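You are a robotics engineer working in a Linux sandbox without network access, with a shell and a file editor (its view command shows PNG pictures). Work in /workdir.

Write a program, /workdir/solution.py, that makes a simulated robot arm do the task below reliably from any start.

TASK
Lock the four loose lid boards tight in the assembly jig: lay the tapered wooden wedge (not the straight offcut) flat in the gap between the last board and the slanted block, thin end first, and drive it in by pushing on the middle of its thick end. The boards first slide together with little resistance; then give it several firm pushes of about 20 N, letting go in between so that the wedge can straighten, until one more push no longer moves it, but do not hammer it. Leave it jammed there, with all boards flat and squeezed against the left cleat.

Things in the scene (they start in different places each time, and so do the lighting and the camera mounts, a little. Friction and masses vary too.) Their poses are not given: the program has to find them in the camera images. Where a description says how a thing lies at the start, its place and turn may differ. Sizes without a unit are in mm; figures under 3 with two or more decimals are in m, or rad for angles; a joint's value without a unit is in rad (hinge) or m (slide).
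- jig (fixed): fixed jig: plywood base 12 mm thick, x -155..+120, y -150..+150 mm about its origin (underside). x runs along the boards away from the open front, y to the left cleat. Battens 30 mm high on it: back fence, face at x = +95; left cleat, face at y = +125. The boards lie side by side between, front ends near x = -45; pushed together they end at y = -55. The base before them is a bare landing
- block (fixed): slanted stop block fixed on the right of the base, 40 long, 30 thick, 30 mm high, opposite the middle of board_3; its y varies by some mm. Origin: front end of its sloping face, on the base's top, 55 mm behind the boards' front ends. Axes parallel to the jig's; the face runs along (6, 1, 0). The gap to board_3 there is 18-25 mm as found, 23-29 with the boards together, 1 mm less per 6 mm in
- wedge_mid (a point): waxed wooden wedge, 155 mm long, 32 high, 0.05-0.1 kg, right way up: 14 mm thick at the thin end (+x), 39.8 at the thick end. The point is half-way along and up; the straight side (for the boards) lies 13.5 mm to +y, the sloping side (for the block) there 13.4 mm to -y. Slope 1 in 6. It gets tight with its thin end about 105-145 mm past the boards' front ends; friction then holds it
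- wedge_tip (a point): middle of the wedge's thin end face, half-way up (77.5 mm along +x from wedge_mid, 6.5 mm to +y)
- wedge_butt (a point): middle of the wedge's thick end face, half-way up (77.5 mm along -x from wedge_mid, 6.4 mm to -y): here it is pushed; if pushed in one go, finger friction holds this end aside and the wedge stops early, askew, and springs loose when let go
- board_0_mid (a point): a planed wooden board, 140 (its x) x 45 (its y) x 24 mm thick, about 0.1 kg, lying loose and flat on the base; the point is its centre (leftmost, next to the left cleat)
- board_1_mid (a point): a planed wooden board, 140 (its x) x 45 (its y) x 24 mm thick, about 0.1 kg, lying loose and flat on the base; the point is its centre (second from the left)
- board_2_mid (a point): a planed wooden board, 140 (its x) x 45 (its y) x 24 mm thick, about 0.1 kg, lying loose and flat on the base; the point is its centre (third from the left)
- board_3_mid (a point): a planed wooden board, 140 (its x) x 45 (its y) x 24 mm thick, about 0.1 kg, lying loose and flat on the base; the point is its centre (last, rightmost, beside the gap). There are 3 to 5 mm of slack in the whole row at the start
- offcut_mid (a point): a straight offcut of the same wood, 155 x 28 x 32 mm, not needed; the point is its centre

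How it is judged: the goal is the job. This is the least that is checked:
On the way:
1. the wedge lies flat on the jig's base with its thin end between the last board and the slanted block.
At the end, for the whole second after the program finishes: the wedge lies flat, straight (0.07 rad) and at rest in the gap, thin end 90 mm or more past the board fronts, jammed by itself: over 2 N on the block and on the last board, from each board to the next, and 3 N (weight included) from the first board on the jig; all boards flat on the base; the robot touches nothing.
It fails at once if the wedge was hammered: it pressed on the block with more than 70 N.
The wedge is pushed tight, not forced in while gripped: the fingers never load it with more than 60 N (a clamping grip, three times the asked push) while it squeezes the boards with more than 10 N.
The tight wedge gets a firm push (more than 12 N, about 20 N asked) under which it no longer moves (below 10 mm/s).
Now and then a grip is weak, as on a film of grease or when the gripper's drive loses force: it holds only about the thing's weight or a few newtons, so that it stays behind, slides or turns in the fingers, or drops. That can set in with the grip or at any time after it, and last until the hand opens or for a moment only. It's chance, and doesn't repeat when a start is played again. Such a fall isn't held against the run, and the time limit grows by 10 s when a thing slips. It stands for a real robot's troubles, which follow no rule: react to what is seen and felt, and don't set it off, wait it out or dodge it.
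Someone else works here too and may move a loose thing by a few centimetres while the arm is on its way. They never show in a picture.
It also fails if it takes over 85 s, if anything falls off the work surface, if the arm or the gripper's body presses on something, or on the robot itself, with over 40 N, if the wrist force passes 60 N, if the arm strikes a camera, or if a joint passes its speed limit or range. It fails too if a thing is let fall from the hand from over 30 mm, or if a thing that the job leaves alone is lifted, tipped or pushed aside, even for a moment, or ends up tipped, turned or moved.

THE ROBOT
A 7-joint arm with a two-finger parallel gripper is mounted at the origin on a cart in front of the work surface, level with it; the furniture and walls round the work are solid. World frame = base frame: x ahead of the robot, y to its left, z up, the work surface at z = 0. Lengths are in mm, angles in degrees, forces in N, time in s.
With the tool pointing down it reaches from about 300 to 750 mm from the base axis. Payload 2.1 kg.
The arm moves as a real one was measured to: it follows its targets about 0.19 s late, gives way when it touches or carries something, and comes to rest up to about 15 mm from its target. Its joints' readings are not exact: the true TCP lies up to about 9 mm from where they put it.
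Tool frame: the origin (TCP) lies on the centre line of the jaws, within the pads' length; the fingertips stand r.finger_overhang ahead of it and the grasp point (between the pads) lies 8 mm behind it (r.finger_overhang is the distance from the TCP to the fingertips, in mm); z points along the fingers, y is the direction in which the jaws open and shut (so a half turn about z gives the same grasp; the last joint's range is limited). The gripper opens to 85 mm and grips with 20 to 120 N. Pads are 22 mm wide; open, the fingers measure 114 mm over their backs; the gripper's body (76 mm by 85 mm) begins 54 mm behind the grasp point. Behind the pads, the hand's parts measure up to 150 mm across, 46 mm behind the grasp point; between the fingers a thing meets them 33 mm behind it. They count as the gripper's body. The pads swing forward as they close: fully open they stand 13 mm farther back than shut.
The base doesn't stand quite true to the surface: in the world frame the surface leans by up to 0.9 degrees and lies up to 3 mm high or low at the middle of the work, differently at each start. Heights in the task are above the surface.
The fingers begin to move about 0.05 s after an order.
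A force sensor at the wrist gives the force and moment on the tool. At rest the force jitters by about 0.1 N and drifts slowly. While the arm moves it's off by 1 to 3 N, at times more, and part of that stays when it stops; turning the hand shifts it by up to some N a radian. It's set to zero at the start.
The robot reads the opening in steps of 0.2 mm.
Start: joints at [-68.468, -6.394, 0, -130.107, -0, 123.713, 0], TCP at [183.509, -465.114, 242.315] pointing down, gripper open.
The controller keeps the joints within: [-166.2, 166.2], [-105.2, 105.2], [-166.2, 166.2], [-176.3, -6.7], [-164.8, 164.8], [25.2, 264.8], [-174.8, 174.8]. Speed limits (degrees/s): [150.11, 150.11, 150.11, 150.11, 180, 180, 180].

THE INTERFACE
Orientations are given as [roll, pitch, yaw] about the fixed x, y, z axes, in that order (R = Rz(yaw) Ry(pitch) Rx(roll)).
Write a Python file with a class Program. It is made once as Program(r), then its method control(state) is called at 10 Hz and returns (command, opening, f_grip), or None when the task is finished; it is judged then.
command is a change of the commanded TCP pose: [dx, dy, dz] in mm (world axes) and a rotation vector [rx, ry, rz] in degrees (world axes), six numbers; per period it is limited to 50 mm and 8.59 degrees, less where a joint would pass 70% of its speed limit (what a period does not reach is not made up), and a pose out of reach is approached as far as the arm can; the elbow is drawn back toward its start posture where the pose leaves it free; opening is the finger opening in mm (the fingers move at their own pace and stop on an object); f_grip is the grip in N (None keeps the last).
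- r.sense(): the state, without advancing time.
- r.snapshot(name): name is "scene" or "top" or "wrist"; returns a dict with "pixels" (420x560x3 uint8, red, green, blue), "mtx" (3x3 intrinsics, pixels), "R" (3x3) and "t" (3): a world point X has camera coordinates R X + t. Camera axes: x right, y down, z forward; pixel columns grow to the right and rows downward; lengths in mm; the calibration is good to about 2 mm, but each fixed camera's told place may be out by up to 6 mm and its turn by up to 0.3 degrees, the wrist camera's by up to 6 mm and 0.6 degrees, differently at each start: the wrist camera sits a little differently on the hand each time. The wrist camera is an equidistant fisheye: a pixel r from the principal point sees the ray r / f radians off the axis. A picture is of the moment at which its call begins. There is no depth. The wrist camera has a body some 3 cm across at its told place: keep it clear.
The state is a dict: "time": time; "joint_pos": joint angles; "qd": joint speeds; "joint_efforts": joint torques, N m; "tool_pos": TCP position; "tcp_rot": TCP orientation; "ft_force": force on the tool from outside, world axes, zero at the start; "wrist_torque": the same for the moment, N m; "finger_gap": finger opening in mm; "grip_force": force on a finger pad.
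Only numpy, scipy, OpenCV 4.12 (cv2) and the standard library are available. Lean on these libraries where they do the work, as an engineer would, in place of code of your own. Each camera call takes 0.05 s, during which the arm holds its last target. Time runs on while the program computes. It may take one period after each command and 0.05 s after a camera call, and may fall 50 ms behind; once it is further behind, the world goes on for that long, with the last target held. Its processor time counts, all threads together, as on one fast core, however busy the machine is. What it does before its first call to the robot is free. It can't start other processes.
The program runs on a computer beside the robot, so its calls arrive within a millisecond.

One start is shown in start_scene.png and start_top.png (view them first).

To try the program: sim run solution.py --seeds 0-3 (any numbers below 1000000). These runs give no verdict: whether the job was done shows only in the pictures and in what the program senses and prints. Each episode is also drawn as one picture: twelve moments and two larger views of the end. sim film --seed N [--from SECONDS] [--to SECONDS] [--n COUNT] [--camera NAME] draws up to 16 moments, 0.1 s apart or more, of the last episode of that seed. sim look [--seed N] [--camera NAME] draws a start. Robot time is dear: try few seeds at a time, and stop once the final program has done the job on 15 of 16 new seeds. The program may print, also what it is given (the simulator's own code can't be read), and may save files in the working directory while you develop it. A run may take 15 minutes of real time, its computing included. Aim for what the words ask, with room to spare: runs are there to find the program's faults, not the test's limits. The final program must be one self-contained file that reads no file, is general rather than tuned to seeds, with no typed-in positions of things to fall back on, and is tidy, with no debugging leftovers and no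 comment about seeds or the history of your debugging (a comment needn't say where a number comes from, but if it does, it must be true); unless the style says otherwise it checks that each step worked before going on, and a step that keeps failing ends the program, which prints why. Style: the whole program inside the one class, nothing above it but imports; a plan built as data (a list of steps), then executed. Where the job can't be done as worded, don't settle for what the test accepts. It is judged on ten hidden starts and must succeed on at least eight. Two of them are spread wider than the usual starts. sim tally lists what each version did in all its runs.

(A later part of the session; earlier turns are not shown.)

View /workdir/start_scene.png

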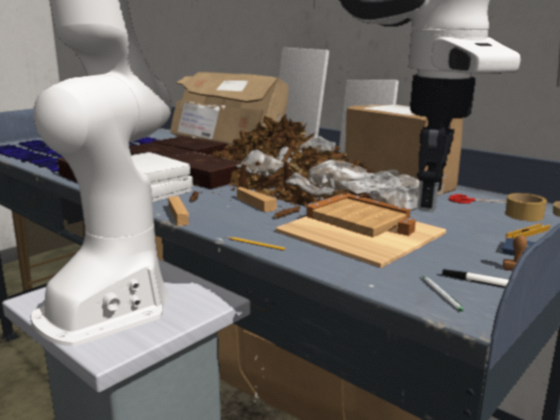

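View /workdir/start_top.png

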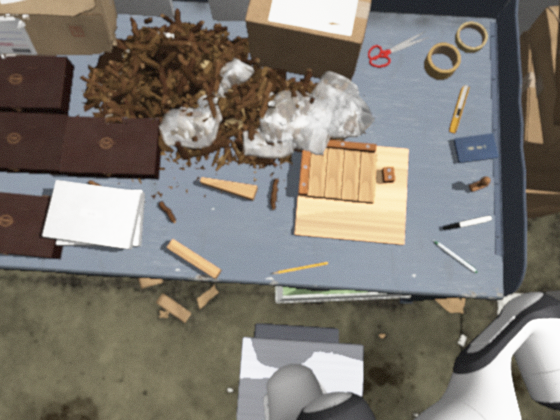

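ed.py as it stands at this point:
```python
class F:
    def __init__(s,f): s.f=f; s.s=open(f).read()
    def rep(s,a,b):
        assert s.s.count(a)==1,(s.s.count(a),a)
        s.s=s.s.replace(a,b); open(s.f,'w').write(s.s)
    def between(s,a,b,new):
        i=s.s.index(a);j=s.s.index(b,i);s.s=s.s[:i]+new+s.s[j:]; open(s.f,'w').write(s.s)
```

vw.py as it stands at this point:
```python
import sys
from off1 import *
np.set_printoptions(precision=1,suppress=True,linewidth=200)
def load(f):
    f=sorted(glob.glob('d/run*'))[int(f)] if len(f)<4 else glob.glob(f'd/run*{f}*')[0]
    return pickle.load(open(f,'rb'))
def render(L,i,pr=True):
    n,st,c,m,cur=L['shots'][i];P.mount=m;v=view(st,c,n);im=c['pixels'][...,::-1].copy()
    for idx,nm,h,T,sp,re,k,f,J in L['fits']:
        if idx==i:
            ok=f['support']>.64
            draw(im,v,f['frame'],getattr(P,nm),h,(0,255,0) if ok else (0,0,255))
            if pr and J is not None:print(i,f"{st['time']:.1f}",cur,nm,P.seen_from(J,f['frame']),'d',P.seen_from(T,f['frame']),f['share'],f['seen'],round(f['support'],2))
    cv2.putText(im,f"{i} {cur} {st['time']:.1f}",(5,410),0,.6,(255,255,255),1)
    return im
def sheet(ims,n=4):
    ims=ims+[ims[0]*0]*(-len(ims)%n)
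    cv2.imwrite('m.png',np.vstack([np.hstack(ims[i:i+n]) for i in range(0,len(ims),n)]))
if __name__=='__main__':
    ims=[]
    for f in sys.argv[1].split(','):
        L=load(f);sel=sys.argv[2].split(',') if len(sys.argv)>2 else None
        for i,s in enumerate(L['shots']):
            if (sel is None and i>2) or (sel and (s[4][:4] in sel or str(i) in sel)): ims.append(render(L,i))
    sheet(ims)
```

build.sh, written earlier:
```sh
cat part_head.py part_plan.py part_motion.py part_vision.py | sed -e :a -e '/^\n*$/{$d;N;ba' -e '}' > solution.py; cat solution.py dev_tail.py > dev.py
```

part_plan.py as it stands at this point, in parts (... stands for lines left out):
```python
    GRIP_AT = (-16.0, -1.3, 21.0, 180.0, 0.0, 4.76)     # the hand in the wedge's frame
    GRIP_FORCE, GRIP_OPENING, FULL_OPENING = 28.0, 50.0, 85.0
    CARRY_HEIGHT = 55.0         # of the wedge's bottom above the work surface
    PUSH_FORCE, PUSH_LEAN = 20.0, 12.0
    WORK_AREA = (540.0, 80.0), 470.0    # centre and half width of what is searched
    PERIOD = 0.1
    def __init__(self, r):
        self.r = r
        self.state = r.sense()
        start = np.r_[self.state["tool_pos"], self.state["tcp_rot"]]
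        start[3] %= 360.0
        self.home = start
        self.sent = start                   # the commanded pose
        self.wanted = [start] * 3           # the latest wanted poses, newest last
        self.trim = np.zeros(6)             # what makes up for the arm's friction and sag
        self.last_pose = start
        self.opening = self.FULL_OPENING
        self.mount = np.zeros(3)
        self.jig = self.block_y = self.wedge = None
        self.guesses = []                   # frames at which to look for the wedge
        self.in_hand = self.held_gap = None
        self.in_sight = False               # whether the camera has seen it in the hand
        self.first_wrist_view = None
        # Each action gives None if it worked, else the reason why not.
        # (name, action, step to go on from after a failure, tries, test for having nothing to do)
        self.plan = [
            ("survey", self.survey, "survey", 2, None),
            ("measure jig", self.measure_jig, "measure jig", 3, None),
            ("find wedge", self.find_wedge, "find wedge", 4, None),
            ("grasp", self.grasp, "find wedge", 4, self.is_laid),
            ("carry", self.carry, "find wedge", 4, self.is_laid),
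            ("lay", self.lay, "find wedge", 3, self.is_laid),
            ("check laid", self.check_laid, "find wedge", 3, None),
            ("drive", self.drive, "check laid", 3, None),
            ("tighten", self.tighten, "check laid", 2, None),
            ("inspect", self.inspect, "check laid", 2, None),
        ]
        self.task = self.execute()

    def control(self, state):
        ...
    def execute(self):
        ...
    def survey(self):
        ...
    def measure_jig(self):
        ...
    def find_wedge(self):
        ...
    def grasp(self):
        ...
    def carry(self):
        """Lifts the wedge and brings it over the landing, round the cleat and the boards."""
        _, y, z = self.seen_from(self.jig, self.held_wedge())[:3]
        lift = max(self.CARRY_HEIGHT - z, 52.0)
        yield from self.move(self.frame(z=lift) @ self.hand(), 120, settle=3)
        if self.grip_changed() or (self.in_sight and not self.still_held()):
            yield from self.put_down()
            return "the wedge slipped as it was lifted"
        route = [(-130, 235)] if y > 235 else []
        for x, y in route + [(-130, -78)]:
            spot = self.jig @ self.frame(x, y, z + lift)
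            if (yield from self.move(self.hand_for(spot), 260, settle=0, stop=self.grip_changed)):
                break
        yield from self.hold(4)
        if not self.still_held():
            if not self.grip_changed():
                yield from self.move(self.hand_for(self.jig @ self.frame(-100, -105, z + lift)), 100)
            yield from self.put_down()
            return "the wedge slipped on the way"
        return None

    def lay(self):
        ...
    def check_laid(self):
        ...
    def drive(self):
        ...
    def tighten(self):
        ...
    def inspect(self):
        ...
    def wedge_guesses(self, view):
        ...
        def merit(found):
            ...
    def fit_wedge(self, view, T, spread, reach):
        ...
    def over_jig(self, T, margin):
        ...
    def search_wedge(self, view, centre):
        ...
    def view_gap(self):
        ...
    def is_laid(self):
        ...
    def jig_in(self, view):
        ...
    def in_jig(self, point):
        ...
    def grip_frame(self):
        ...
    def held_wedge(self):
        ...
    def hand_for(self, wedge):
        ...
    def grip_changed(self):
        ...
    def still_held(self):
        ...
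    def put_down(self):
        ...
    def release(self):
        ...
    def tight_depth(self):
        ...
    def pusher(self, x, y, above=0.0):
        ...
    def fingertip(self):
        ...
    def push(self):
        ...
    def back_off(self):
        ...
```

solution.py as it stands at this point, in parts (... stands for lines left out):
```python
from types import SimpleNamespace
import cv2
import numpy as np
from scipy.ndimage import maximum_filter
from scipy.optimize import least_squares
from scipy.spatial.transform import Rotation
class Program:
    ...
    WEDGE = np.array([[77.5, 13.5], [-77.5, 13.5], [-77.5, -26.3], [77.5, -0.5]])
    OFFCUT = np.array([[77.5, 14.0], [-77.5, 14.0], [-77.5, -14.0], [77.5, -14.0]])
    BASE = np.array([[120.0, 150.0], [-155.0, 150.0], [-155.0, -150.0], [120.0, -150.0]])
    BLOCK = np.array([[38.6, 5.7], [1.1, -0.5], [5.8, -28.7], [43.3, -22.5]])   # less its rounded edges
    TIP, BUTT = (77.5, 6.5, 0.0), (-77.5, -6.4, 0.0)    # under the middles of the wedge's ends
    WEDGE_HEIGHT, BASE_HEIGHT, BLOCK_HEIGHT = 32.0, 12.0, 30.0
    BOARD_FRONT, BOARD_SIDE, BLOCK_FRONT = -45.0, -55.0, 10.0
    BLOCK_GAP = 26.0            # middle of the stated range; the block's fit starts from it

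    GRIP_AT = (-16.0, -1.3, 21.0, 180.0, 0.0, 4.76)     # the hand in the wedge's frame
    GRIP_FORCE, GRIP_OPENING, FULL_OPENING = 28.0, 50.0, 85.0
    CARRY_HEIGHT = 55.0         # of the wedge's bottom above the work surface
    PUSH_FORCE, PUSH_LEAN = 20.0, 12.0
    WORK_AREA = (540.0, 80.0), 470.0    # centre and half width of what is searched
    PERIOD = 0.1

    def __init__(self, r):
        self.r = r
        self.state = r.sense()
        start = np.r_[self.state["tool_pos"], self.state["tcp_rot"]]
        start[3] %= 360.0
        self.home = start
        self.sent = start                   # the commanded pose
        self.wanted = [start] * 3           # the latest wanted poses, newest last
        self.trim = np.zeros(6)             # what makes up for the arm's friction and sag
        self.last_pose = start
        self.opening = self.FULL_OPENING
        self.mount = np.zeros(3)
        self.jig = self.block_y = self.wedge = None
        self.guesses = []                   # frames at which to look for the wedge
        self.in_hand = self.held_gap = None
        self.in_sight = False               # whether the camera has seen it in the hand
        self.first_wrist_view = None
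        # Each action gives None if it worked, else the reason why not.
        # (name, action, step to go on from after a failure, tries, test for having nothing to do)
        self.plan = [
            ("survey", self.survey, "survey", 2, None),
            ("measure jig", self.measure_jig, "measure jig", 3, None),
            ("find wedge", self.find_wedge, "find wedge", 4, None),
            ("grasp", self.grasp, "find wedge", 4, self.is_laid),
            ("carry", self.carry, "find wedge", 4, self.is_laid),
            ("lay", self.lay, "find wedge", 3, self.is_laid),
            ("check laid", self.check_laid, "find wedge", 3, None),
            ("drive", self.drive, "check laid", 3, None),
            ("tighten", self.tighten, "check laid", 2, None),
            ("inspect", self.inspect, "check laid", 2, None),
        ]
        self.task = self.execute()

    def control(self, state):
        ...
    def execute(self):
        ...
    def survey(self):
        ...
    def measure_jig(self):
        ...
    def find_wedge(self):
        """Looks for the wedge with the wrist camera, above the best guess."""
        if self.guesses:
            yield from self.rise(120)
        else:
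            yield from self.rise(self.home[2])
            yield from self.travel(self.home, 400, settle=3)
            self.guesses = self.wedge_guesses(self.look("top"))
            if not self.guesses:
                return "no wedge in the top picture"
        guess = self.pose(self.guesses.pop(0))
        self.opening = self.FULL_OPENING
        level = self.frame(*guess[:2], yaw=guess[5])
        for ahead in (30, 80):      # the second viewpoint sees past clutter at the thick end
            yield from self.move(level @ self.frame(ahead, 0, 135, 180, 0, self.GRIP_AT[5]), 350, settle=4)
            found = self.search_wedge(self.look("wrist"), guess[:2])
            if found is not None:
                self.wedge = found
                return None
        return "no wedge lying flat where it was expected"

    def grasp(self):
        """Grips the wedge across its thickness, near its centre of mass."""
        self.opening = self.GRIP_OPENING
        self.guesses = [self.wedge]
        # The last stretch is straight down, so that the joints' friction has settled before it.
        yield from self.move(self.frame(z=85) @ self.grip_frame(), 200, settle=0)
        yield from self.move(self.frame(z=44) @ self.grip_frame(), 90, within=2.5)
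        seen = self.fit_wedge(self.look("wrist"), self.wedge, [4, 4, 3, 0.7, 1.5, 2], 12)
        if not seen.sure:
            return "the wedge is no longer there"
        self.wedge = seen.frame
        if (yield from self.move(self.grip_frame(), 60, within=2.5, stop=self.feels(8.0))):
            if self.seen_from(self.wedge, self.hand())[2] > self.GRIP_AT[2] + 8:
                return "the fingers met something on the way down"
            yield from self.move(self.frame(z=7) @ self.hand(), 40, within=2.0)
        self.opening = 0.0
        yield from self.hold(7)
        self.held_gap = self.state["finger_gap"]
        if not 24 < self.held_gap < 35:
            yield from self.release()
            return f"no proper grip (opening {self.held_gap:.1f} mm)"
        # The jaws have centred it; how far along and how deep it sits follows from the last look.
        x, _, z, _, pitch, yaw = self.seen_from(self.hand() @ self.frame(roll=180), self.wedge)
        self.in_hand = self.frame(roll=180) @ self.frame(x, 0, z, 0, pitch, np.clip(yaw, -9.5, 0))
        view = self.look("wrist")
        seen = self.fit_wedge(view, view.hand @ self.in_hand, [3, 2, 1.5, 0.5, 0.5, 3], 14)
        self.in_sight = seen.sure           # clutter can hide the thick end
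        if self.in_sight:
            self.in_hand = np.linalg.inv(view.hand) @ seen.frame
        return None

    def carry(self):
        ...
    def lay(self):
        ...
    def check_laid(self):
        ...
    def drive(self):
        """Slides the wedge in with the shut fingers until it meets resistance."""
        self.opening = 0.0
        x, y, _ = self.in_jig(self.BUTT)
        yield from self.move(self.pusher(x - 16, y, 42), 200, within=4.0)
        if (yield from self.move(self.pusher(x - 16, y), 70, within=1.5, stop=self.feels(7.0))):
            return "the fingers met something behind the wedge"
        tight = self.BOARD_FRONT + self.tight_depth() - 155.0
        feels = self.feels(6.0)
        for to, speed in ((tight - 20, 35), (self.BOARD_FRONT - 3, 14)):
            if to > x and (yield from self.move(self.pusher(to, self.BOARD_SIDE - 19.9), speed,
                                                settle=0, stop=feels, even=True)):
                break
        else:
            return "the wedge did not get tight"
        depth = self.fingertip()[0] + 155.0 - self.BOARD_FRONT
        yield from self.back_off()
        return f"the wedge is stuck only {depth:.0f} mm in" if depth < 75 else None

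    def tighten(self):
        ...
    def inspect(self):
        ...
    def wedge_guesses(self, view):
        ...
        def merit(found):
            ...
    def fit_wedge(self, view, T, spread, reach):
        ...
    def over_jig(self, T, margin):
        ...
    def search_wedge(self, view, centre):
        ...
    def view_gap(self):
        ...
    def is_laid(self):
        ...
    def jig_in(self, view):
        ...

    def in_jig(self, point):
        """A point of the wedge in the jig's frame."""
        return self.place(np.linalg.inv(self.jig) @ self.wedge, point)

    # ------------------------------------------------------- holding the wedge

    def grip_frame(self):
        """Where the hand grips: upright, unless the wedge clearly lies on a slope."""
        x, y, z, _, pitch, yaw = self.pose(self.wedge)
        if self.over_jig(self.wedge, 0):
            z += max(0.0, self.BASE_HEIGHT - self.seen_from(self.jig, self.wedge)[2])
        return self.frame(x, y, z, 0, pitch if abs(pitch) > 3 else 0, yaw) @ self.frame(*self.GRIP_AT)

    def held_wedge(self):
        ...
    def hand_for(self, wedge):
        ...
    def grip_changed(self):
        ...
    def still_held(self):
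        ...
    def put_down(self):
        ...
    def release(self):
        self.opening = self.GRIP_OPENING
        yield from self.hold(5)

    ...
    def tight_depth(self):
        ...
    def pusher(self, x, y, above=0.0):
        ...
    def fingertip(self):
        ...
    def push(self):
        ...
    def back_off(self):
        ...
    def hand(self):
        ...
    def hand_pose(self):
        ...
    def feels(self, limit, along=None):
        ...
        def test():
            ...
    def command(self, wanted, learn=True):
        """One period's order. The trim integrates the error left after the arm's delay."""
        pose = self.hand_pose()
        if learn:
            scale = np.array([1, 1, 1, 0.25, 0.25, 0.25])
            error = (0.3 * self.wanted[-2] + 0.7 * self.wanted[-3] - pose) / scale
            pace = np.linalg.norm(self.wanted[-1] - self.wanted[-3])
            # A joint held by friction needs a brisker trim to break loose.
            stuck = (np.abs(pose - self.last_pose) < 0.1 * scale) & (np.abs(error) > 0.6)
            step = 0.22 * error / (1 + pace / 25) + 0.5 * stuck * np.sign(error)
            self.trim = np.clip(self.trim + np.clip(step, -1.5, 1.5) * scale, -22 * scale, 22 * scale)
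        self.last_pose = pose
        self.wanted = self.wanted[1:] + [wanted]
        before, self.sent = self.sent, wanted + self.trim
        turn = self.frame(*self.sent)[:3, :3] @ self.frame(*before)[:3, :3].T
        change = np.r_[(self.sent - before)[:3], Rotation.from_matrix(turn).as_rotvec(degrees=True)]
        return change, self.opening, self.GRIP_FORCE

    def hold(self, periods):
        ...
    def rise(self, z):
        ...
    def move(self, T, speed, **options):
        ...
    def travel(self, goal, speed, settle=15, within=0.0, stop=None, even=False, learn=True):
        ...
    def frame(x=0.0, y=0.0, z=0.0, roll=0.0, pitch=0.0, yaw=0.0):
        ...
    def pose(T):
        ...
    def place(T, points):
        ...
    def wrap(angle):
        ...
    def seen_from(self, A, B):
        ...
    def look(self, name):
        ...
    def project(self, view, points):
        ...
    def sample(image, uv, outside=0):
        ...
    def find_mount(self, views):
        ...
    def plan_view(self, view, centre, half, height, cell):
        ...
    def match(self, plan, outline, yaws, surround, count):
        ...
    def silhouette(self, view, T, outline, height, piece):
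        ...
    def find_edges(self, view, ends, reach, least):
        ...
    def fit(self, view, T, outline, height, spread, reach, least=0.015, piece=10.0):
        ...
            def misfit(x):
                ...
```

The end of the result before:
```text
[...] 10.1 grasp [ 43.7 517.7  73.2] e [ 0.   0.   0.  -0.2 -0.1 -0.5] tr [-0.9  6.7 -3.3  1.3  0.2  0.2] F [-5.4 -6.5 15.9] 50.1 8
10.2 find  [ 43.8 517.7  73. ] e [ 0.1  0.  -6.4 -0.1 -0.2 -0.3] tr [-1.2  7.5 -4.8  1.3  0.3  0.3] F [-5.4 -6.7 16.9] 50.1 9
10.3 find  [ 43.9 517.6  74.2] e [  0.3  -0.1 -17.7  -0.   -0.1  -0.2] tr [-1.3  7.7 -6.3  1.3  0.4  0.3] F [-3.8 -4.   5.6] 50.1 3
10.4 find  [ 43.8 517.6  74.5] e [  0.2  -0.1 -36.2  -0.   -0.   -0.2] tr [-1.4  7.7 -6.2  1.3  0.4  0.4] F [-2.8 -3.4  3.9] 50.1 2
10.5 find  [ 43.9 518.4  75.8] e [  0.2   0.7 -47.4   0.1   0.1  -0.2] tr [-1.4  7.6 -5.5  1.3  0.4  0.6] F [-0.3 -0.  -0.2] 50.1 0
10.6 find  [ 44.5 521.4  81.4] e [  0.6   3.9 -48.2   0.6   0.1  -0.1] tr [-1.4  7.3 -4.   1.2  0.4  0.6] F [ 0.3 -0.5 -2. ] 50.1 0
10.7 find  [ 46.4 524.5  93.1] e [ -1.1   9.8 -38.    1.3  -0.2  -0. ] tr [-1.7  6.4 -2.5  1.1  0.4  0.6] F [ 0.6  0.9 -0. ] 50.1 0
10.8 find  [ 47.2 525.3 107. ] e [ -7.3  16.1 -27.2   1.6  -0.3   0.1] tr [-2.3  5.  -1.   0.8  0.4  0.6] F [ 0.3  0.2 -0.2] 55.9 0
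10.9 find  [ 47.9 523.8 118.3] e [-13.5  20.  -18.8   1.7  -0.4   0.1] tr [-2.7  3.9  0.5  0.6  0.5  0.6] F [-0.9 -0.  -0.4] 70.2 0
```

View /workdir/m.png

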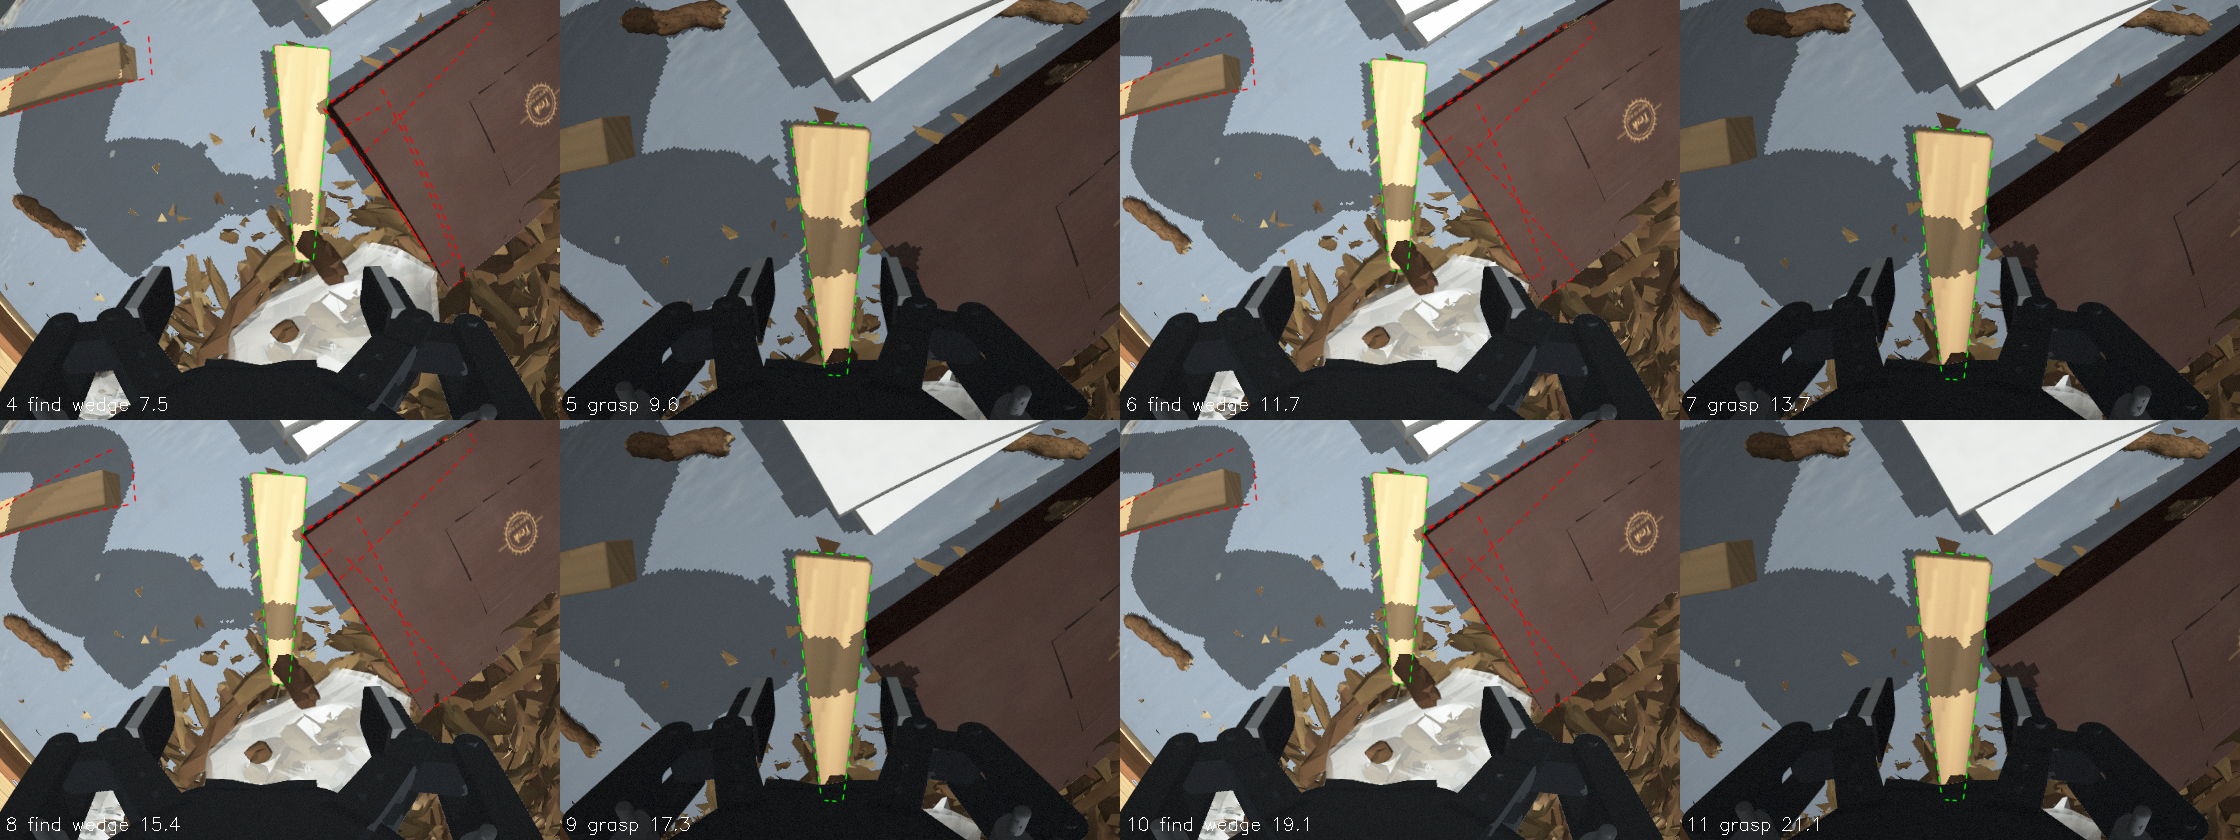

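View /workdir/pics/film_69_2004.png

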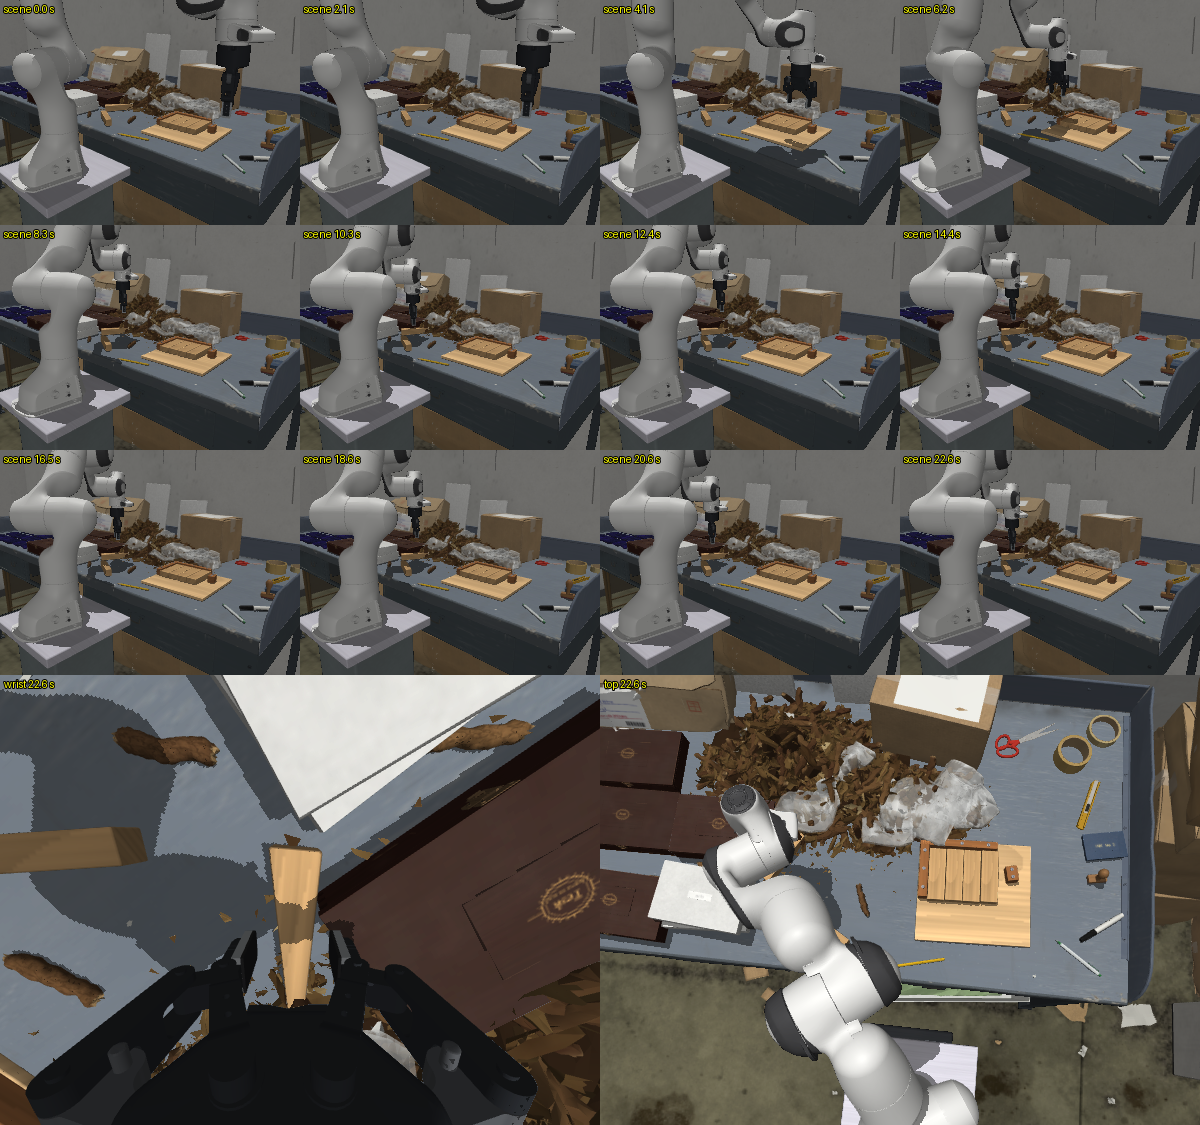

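```bash
cd /workdir; python3 - <<'E'
from ed import F
p=F('part_plan.py')
p.between("    GRIP_AT = (","    CARRY_HEIGHT =",'''    # Grips in order of choice: (x along the wedge, TCP height, spare opening, force). The first is
    # near the centre of mass; the others only fetch a wedge that lies close beside something.
    GRIPS = [(-16.0, 21.0, 18.0, 28.0), (45.0, 28.0, 12.0, 60.0), (-62.0, 28.0, 12.0, 60.0)]
    HALF_TAPER, FULL_OPENING = 4.76, 85.0
''')
p.rep("        self.opening = self.FULL_OPENING\n        self.mount","        self.opening = self.FULL_OPENING\n        self.grip = self.GRIPS[0]\n        self.mount")
p.rep("self.GRIP_AT[5]), 350","self.HALF_TAPER), 350")
p.between("    def grasp(self):","        self.opening = 0.0\n        yield from self.hold(7)",'''    def grasp(self):
        """Grips the wedge across its thickness, at the first place that has room for the fingers."""
        self.guesses = [self.wedge]
        for self.grip in self.GRIPS:
            self.opening = self.grip_width() + self.grip[2]
            # The last stretch is straight down, so that the joints' friction has settled before it.
            yield from self.move(self.frame(z=85) @ self.grip_frame(), 200, settle=0)
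            touched = self.feels(8.0, along=[0, 0, 1])
            if not (yield from self.move(self.frame(z=50) @ self.grip_frame(), 80, within=2.5, stop=touched)):
                seen = self.fit_wedge(self.look("wrist"), self.wedge, [4, 4, 3, 0.7, 1.5, 2], 12)
                if not seen.sure:
                    return "the wedge is no longer there"
                self.wedge = seen.frame
                if not (yield from self.move(self.grip_frame(), 60, within=2.5, stop=touched)):
                    break
                if self.seen_from(self.wedge, self.hand())[2] < 26:     # deep enough all the same
                    yield from self.move(self.frame(z=7) @ self.hand(), 40, within=2.0)
                    break
            yield from self.rise(self.wedge[2, 3] + 100)
        else:
            return "no room for the fingers beside the wedge"
''')
p.rep("if not 24 < self.held_gap < 35:","if not -7 < self.held_gap - self.grip_width() < 4:")
p.between("        route = [","    def lay(",'''        route = [self.jig @ self.frame(-130, side, z + lift) for side in ((235, -78) if y > 235 else (-78,))]
        route = [self.hand_for(spot) for spot in route]
        if y > 350:     # away from the things round it first, so that its ends can swing freely
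            way = route[0][:3, 3] - self.state["tool_pos"]
            route.insert(0, self.frame(*(70 * way / np.linalg.norm(way))) @ self.frame(*self.wanted[-1]))
        for target in route:
            if (yield from self.move(target, 260, settle=0, stop=self.grip_changed)):
                break
        yield from self.hold(4)
        held = self.still_held()
        if held and self.grip is self.GRIPS[0]:
            return None
        if not self.grip_changed():
            yield from self.move(self.hand_for(self.jig @ self.frame(-110, -110, z + lift)), 100, within=3.0)
        yield from self.put_down()
        return "the wedge slipped on the way" if self.grip is self.GRIPS[0] else "set down for a better grip"

''')
p.rep('''    def grip_frame(self):''','''    def grip_width(self):
        """The wedge's thickness at the rear edge of the pads."""
        return 26.9 - (self.grip[0] - 11.0) / 6.0

    def grip_frame(self):''')
p.rep('''        return self.frame(x, y, z, 0, pitch if abs(pitch) > 3 else 0, yaw) @ self.frame(*self.GRIP_AT)
''','''        along, height = self.grip[:2]
        return (self.frame(x, y, z, 0, pitch if abs(pitch) > 3 else 0, yaw)
                @ self.frame(along, along / 12.0, height, 180, 0, self.HALF_TAPER))
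''')
p.rep("        self.opening = self.GRIP_OPENING\n        yield from self.hold(5)","        self.opening = self.grip_width() + self.grip[2]\n        yield from self.hold(5)")
p.rep('''        # The jaws have centred it; how far along and how deep it sits follows from the last look.
        x, _, z, _, pitch, yaw = self.seen_from(self.hand() @ self.frame(roll=180), self.wedge)
        self.in_hand = self.frame(roll=180) @ self.frame(x, 0, z, 0, pitch, np.clip(yaw, -9.5, 0))
''','''        # The jaws have centred it; how far along and how deep it sits follows from the last look.
        x, _, z, _, pitch, yaw = self.seen_from(self.wedge, self.hand())
        yaw = np.clip(yaw, 0, 2 * self.HALF_TAPER)
        self.in_hand = np.linalg.inv(self.frame(x, x / 12.0, z, 180, pitch, yaw))
''')
m=F('part_motion.py')
m.rep("self.opening, self.GRIP_FORCE","self.opening, self.grip[3]")
E
sh build.sh; grep -n "GRIP_" solution.py; sim run dev.py --seeds 2004-2004 | grep -v picture; python3 vw.py -1 find,gras,carr,insp | grep -v find
```

View /workdir/m.png

```text
seed 2004: ran (60.85 s, 5.1 s of it while the program computed)
  peaks (forces smoothed over 0.04 s; joint_speed as a share of its limit): {'wrist_N': 13.36, 'joint_speed': 0.33}; upsets: ['wedge was moved 35 mm at 6.4 s']
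  printed:
    18.3 s, carry: the wedge slipped as it was lifted
    30.9 s, carry: the wedge slipped as it was lifted
    42.5 s, carry: the wedge slipped as it was lifted
    59.5 s, carry: set down for a better grip
    Stopped: 'carry' failed 4 times.
    run_1799226081.6073.pkl mount [-0.7  4.   4.7] block -83.3 surve@0 measu@0 find @5 grasp@8 carry@14 find @18 grasp@20 carry@27 find @31 grasp@32 carry@39 find @43 grasp@44 carry@51
    pushes
    final [-108.3 -106.9   10.1    0.2   -0.3   -0.4] butt [-185.9 -112.7    9.6]
1 run
5 9.9 grasp WEDGE [ 55.2 512.4   9.1   0.9   0.1 -41.5] d [-1.   1.1 -0.  -0.  -0.1  0.1] [0.9 1.  1.  0. ] [19.  6. 20.  0.] 0.98
6 12.3 grasp WEDGE [ 54.7 511.1   9.4   0.9  -0.3 -41.5] d [ 0.5 -1.3  0.3 -0.  -0.4 -0.1] [0.7 1.  1.  0.5] [22.  6. 22.  2.] 0.85
7 14.2 grasp WEDGE [ 54.6 512.    8.8   0.9  -0.3 -41.3] d [-0.6 -0.6 -0.6  0.   0.   0.2] [0.9 0.  0.9 0.5] [14.  0. 14.  2.] 0.9
8 15.2 carry WEDGE [ 62.8 506.5  39.1   1.6 -14.7 -40.1] d [  4.7  -1.2 -14.    0.3 -13.7   1.4] [0.8 0.2 0.9 0. ] [16.  6. 16.  2.] 0.72
10 22.5 grasp WEDGE [ 51.6 517.    9.5   0.8   0.1 -39.5] d [-1.3  1.1 -0.5 -0.  -0.1  0. ] [0.9 0.8 0.9 0. ] [19.  6. 20.  0.] 0.93
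11 25.1 grasp WEDGE [ 51.1 515.8   9.7   0.9  -0.7 -39.5] d [ 0.4 -1.2  0.3  0.1 -0.8  0.1] [0.8 1.  0.8 0. ] [22.  6. 22.  2.] 0.81
12 27.0 grasp WEDGE [ 50.9 517.    9.4   1.   -0.6 -39.3] d [-1.  -0.5 -0.4  0.   0.1  0.2] [1.  0.  0.9 0. ] [14.  0. 14.  2.] 0.9
13 27.9 carry WEDGE [ 59.8 511.9  40.1   2.  -15.6 -37.1] d [  7.   -1.1 -12.8   0.4 -14.7   2.1] [1.  1.  0.9 1. ] [16.  6. 16.  2.] 0.98
15 35.1 grasp WEDGE [ 47.6 522.9   9.6   0.9   0.3 -37.3] d [-1.1  1.2 -0.3 -0.  -0.4  0.1] [0.9 1.  1.  0. ] [18.  6. 20.  0.] 0.95
16 37.6 grasp WEDGE [ 47.1 521.8   9.6   1.   -0.1 -37.3] d [ 0.3 -1.2  0.   0.1 -0.4  0. ] [0.9 1.  1.  0. ] [22.  6. 22.  2.] 0.9
17 39.4 grasp WEDGE [ 46.9 522.6   8.9   1.   -0.2 -36.5] d [-0.7 -0.9 -0.7  0.1 -0.1  0.8] [1.  0.  1.  0.5] [14.  0. 15.  2.] 0.97
18 40.4 carry WEDGE [ 57.  516.4  35.5   1.8 -17.8 -35.1] d [  9.2  -1.  -14.9   0.4 -17.3   1.9] [0.9 1.  1.  1. ] [16.  6. 16.  2.] 0.98
20 46.6 grasp WEDGE [ 35.9 524.    9.5   1.   -0.  -34.5] d [-1.3  1.4 -0.5 -0.  -0.3  0.2] [0.9 1.  1.  0. ] [19.  6. 20.  0.] 0.98
21 49.2 grasp WEDGE [ 35.4 522.9   9.6   1.1  -0.1 -34.6] d [ 0.2 -1.2  0.1  0.1 -0.1 -0. ] [1.  1.  1.  0.5] [22.  6. 22.  2.] 0.96
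22 51.1 grasp WEDGE [ 35.4 523.6   9.    1.1  -0.2 -34.5] d [-0.4 -0.4 -0.5  0.1 -0.1  0.1] [1.  0.  1.  0.5] [14.  0. 15.  2.] 0.97
23 52.0 carry WEDGE [ 42.9 523.9  60.2   2.2  -1.5 -34.4] d [ 0.7 -0.1 -0.9  0.  -0.7  0.1] [1.  0.  0.9 1. ] [14.  0. 15.  2.] 0.94
24 56.0 carry WEDGE [-133.6  -83.7   61.8   -0.8   -0.6    0.5] d [-0.6  0.2  0.6 -0.   0.5 -0.1] [1. 0. 1. 1.] [14.  0. 15.  2.] 1.0
```

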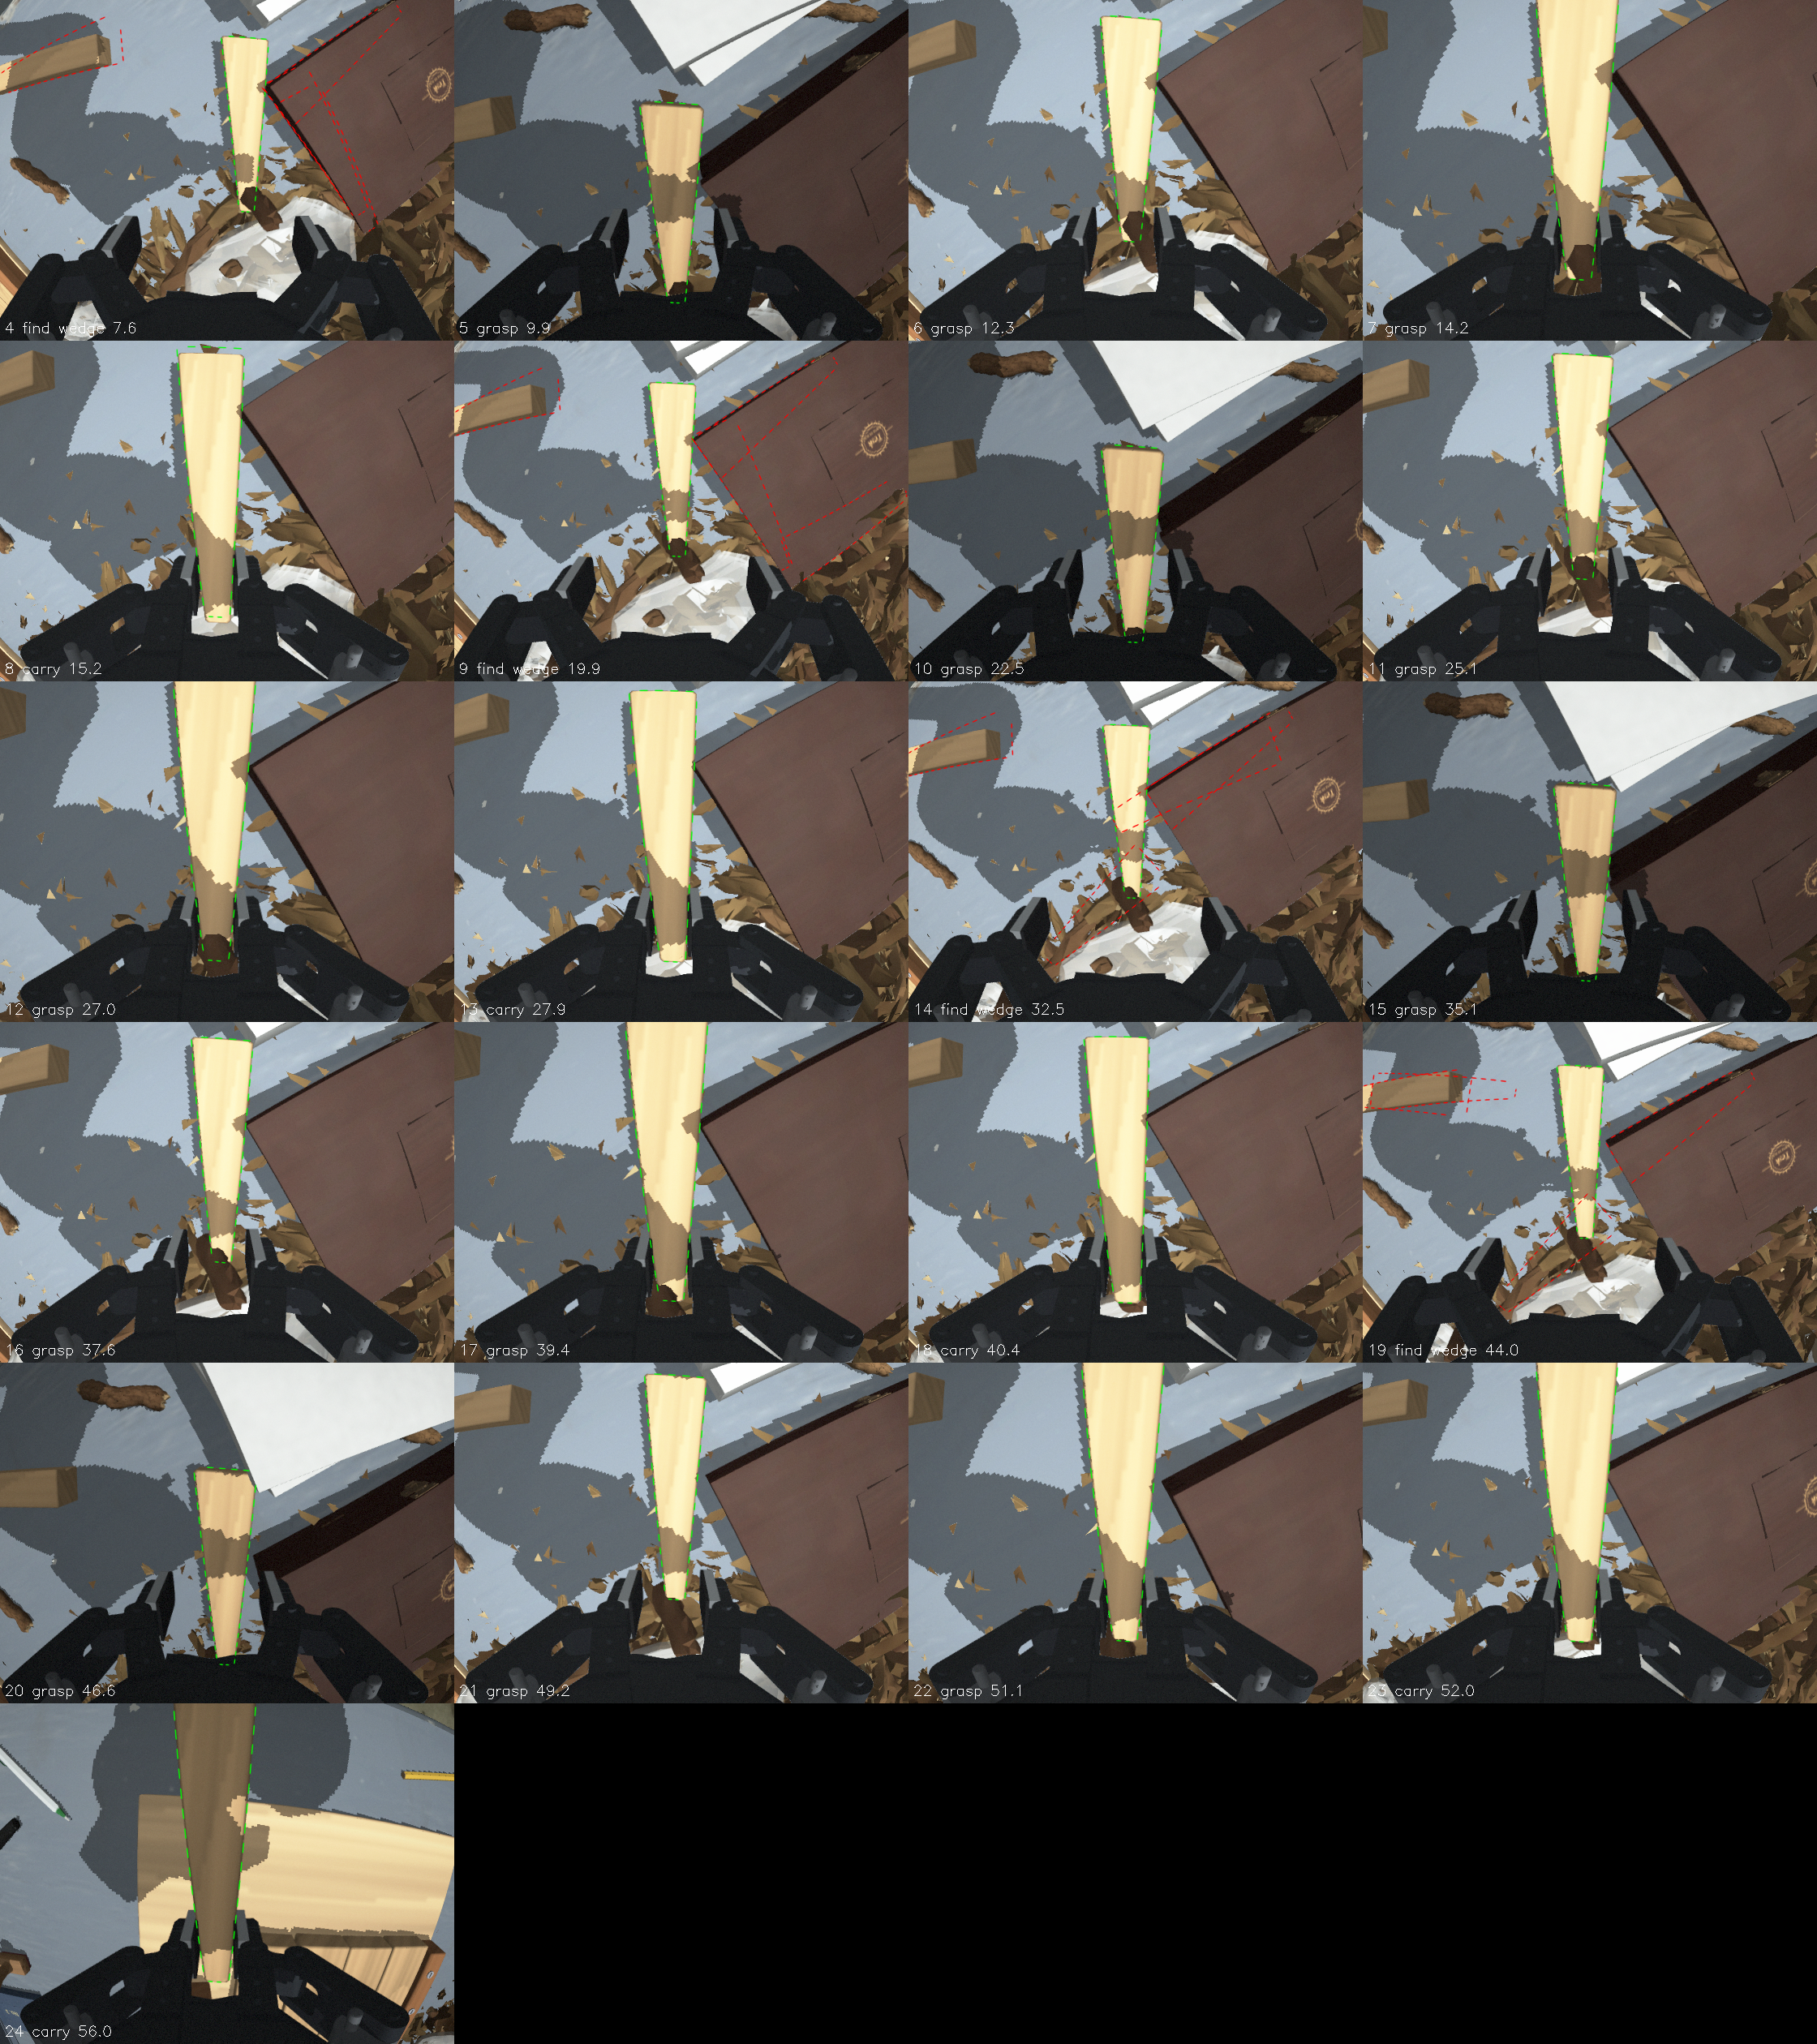

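```bash
cd /workdir; python3 - <<'E'
from ed import F
p=F('part_plan.py')
p.rep('''        yield from self.move(self.frame(z=lift) @ self.hand(), 120, settle=3)
''','''        if self.grip is not self.GRIPS[0]:
            # The arm drifts outward as it lifts, which would rub the wedge on what is beside it.
            outward = self.state["tool_pos"][:2] / np.linalg.norm(self.state["tool_pos"][:2])
            yield from self.move(self.frame(*(-20 * outward), 3) @ self.hand(), 50, settle=2)
        yield from self.move(self.frame(z=lift) @ self.hand(), 120, settle=3)
''')
p.rep('("carry", self.carry, "find wedge", 4,','("carry", self.carry, "find wedge", 5,')
E
sh build.sh; sim run dev.py --seeds 2004-2004 | grep -v picture
mk(){ (cat dev.py; echo "STEP='$2';WHEN=$3;DUR=$4"; cat inj_tail.py) > $1; }
mk injE.py carry 3.3 4; sim run injE.py --seeds 6-6 | grep -v picture; sim run dev.py --seeds 4-4 | grep -v picture
```

```text
seed 2004: ran (61.34 s, 3.79 s of it while the program computed)
  peaks (forces smoothed over 0.04 s; joint_speed as a share of its limit): {'wrist_N': 19.55, 'joint_speed': 0.36}; upsets: ['wedge was moved 35 mm at 6.5 s']
  printed:
    23.2 s, carry: set down for a better grip
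    The wedge is 139 mm in and -0.0 degrees askew.
    Done: the wedge is jammed and the boards are locked.
    run_1799226197.8224.pkl mount [-0.7  4.   4.7] block -83.3 surve@0 measu@0 find @5 grasp@8 carry@14 find @23 grasp@25 carry@29 lay@31 check@36 drive@39 tight@46 inspe@57
    pushes -60.22/19N/-0,-3 -60.22/19N/0,-3 -60.23/19N/0,-3 -60.23/19N/0,-3
    final [ 16.9 -68.1  14.   -0.1   0.4  -0. ] butt [-60.6 -74.5  14.6]
1 run
seed 6: ran (48.58 s, 12.53 s of it while the program computed)
  peaks (forces smoothed over 0.04 s; joint_speed as a share of its limit): {'wrist_N': 4.09, 'joint_speed': 0.4}
  printed:
    inject at [-135.5   69.5   58.9   -0.1   -0.2   -1.5]
    16.5 s, carry: the wedge slipped on the way
    19.6 s, find wedge: no wedge lying flat where it was expected
    30.3 s, find wedge: no wedge lying flat where it was expected
    35.0 s, find wedge: no wedge lying flat where it was expected
    46.6 s, find wedge: no wedge lying flat where it was expected
    Stopped: 'find wedge' failed 4 times.
    run_1799226254.5085.pkl mount [ 0.1 -0.6 -2.7] block -80.3 surve@0 measu@0 find @5 grasp@7 carry@11 find @16 find @20 find @30 find @35
    pushes
    final [-131.5  -83.8   60.5   -0.8   -1.3   -0.2] butt [-209.   -89.9   58.8]
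1 run
seed 4: ran (51.55 s, 3.05 s of it while the program computed)
  peaks (forces smoothed over 0.04 s; joint_speed as a share of its limit): {'wrist_N': 19.32, 'joint_speed': 0.37}
  printed:
    The wedge is 128 mm in and -0.0 degrees askew.
    Done: the wedge is jammed and the boards are locked.
    run_1799226312.0057.pkl mount [-0.9  1.2  5.7] block -80.7 surve@0 measu@0 find @5 grasp@9 carry@13 lay@19 check@24 drive@27 tight@34 inspe@48
    pushes -70.35/19N/0,-3 -70.34/19N/0,-3 -70.38/19N/1,-3 -70.37/19N/1,-3
    final [  5.3 -67.5  13.7  -0.1   0.5  -0. ] butt [-72.2 -73.8  14.3]
1 run
```

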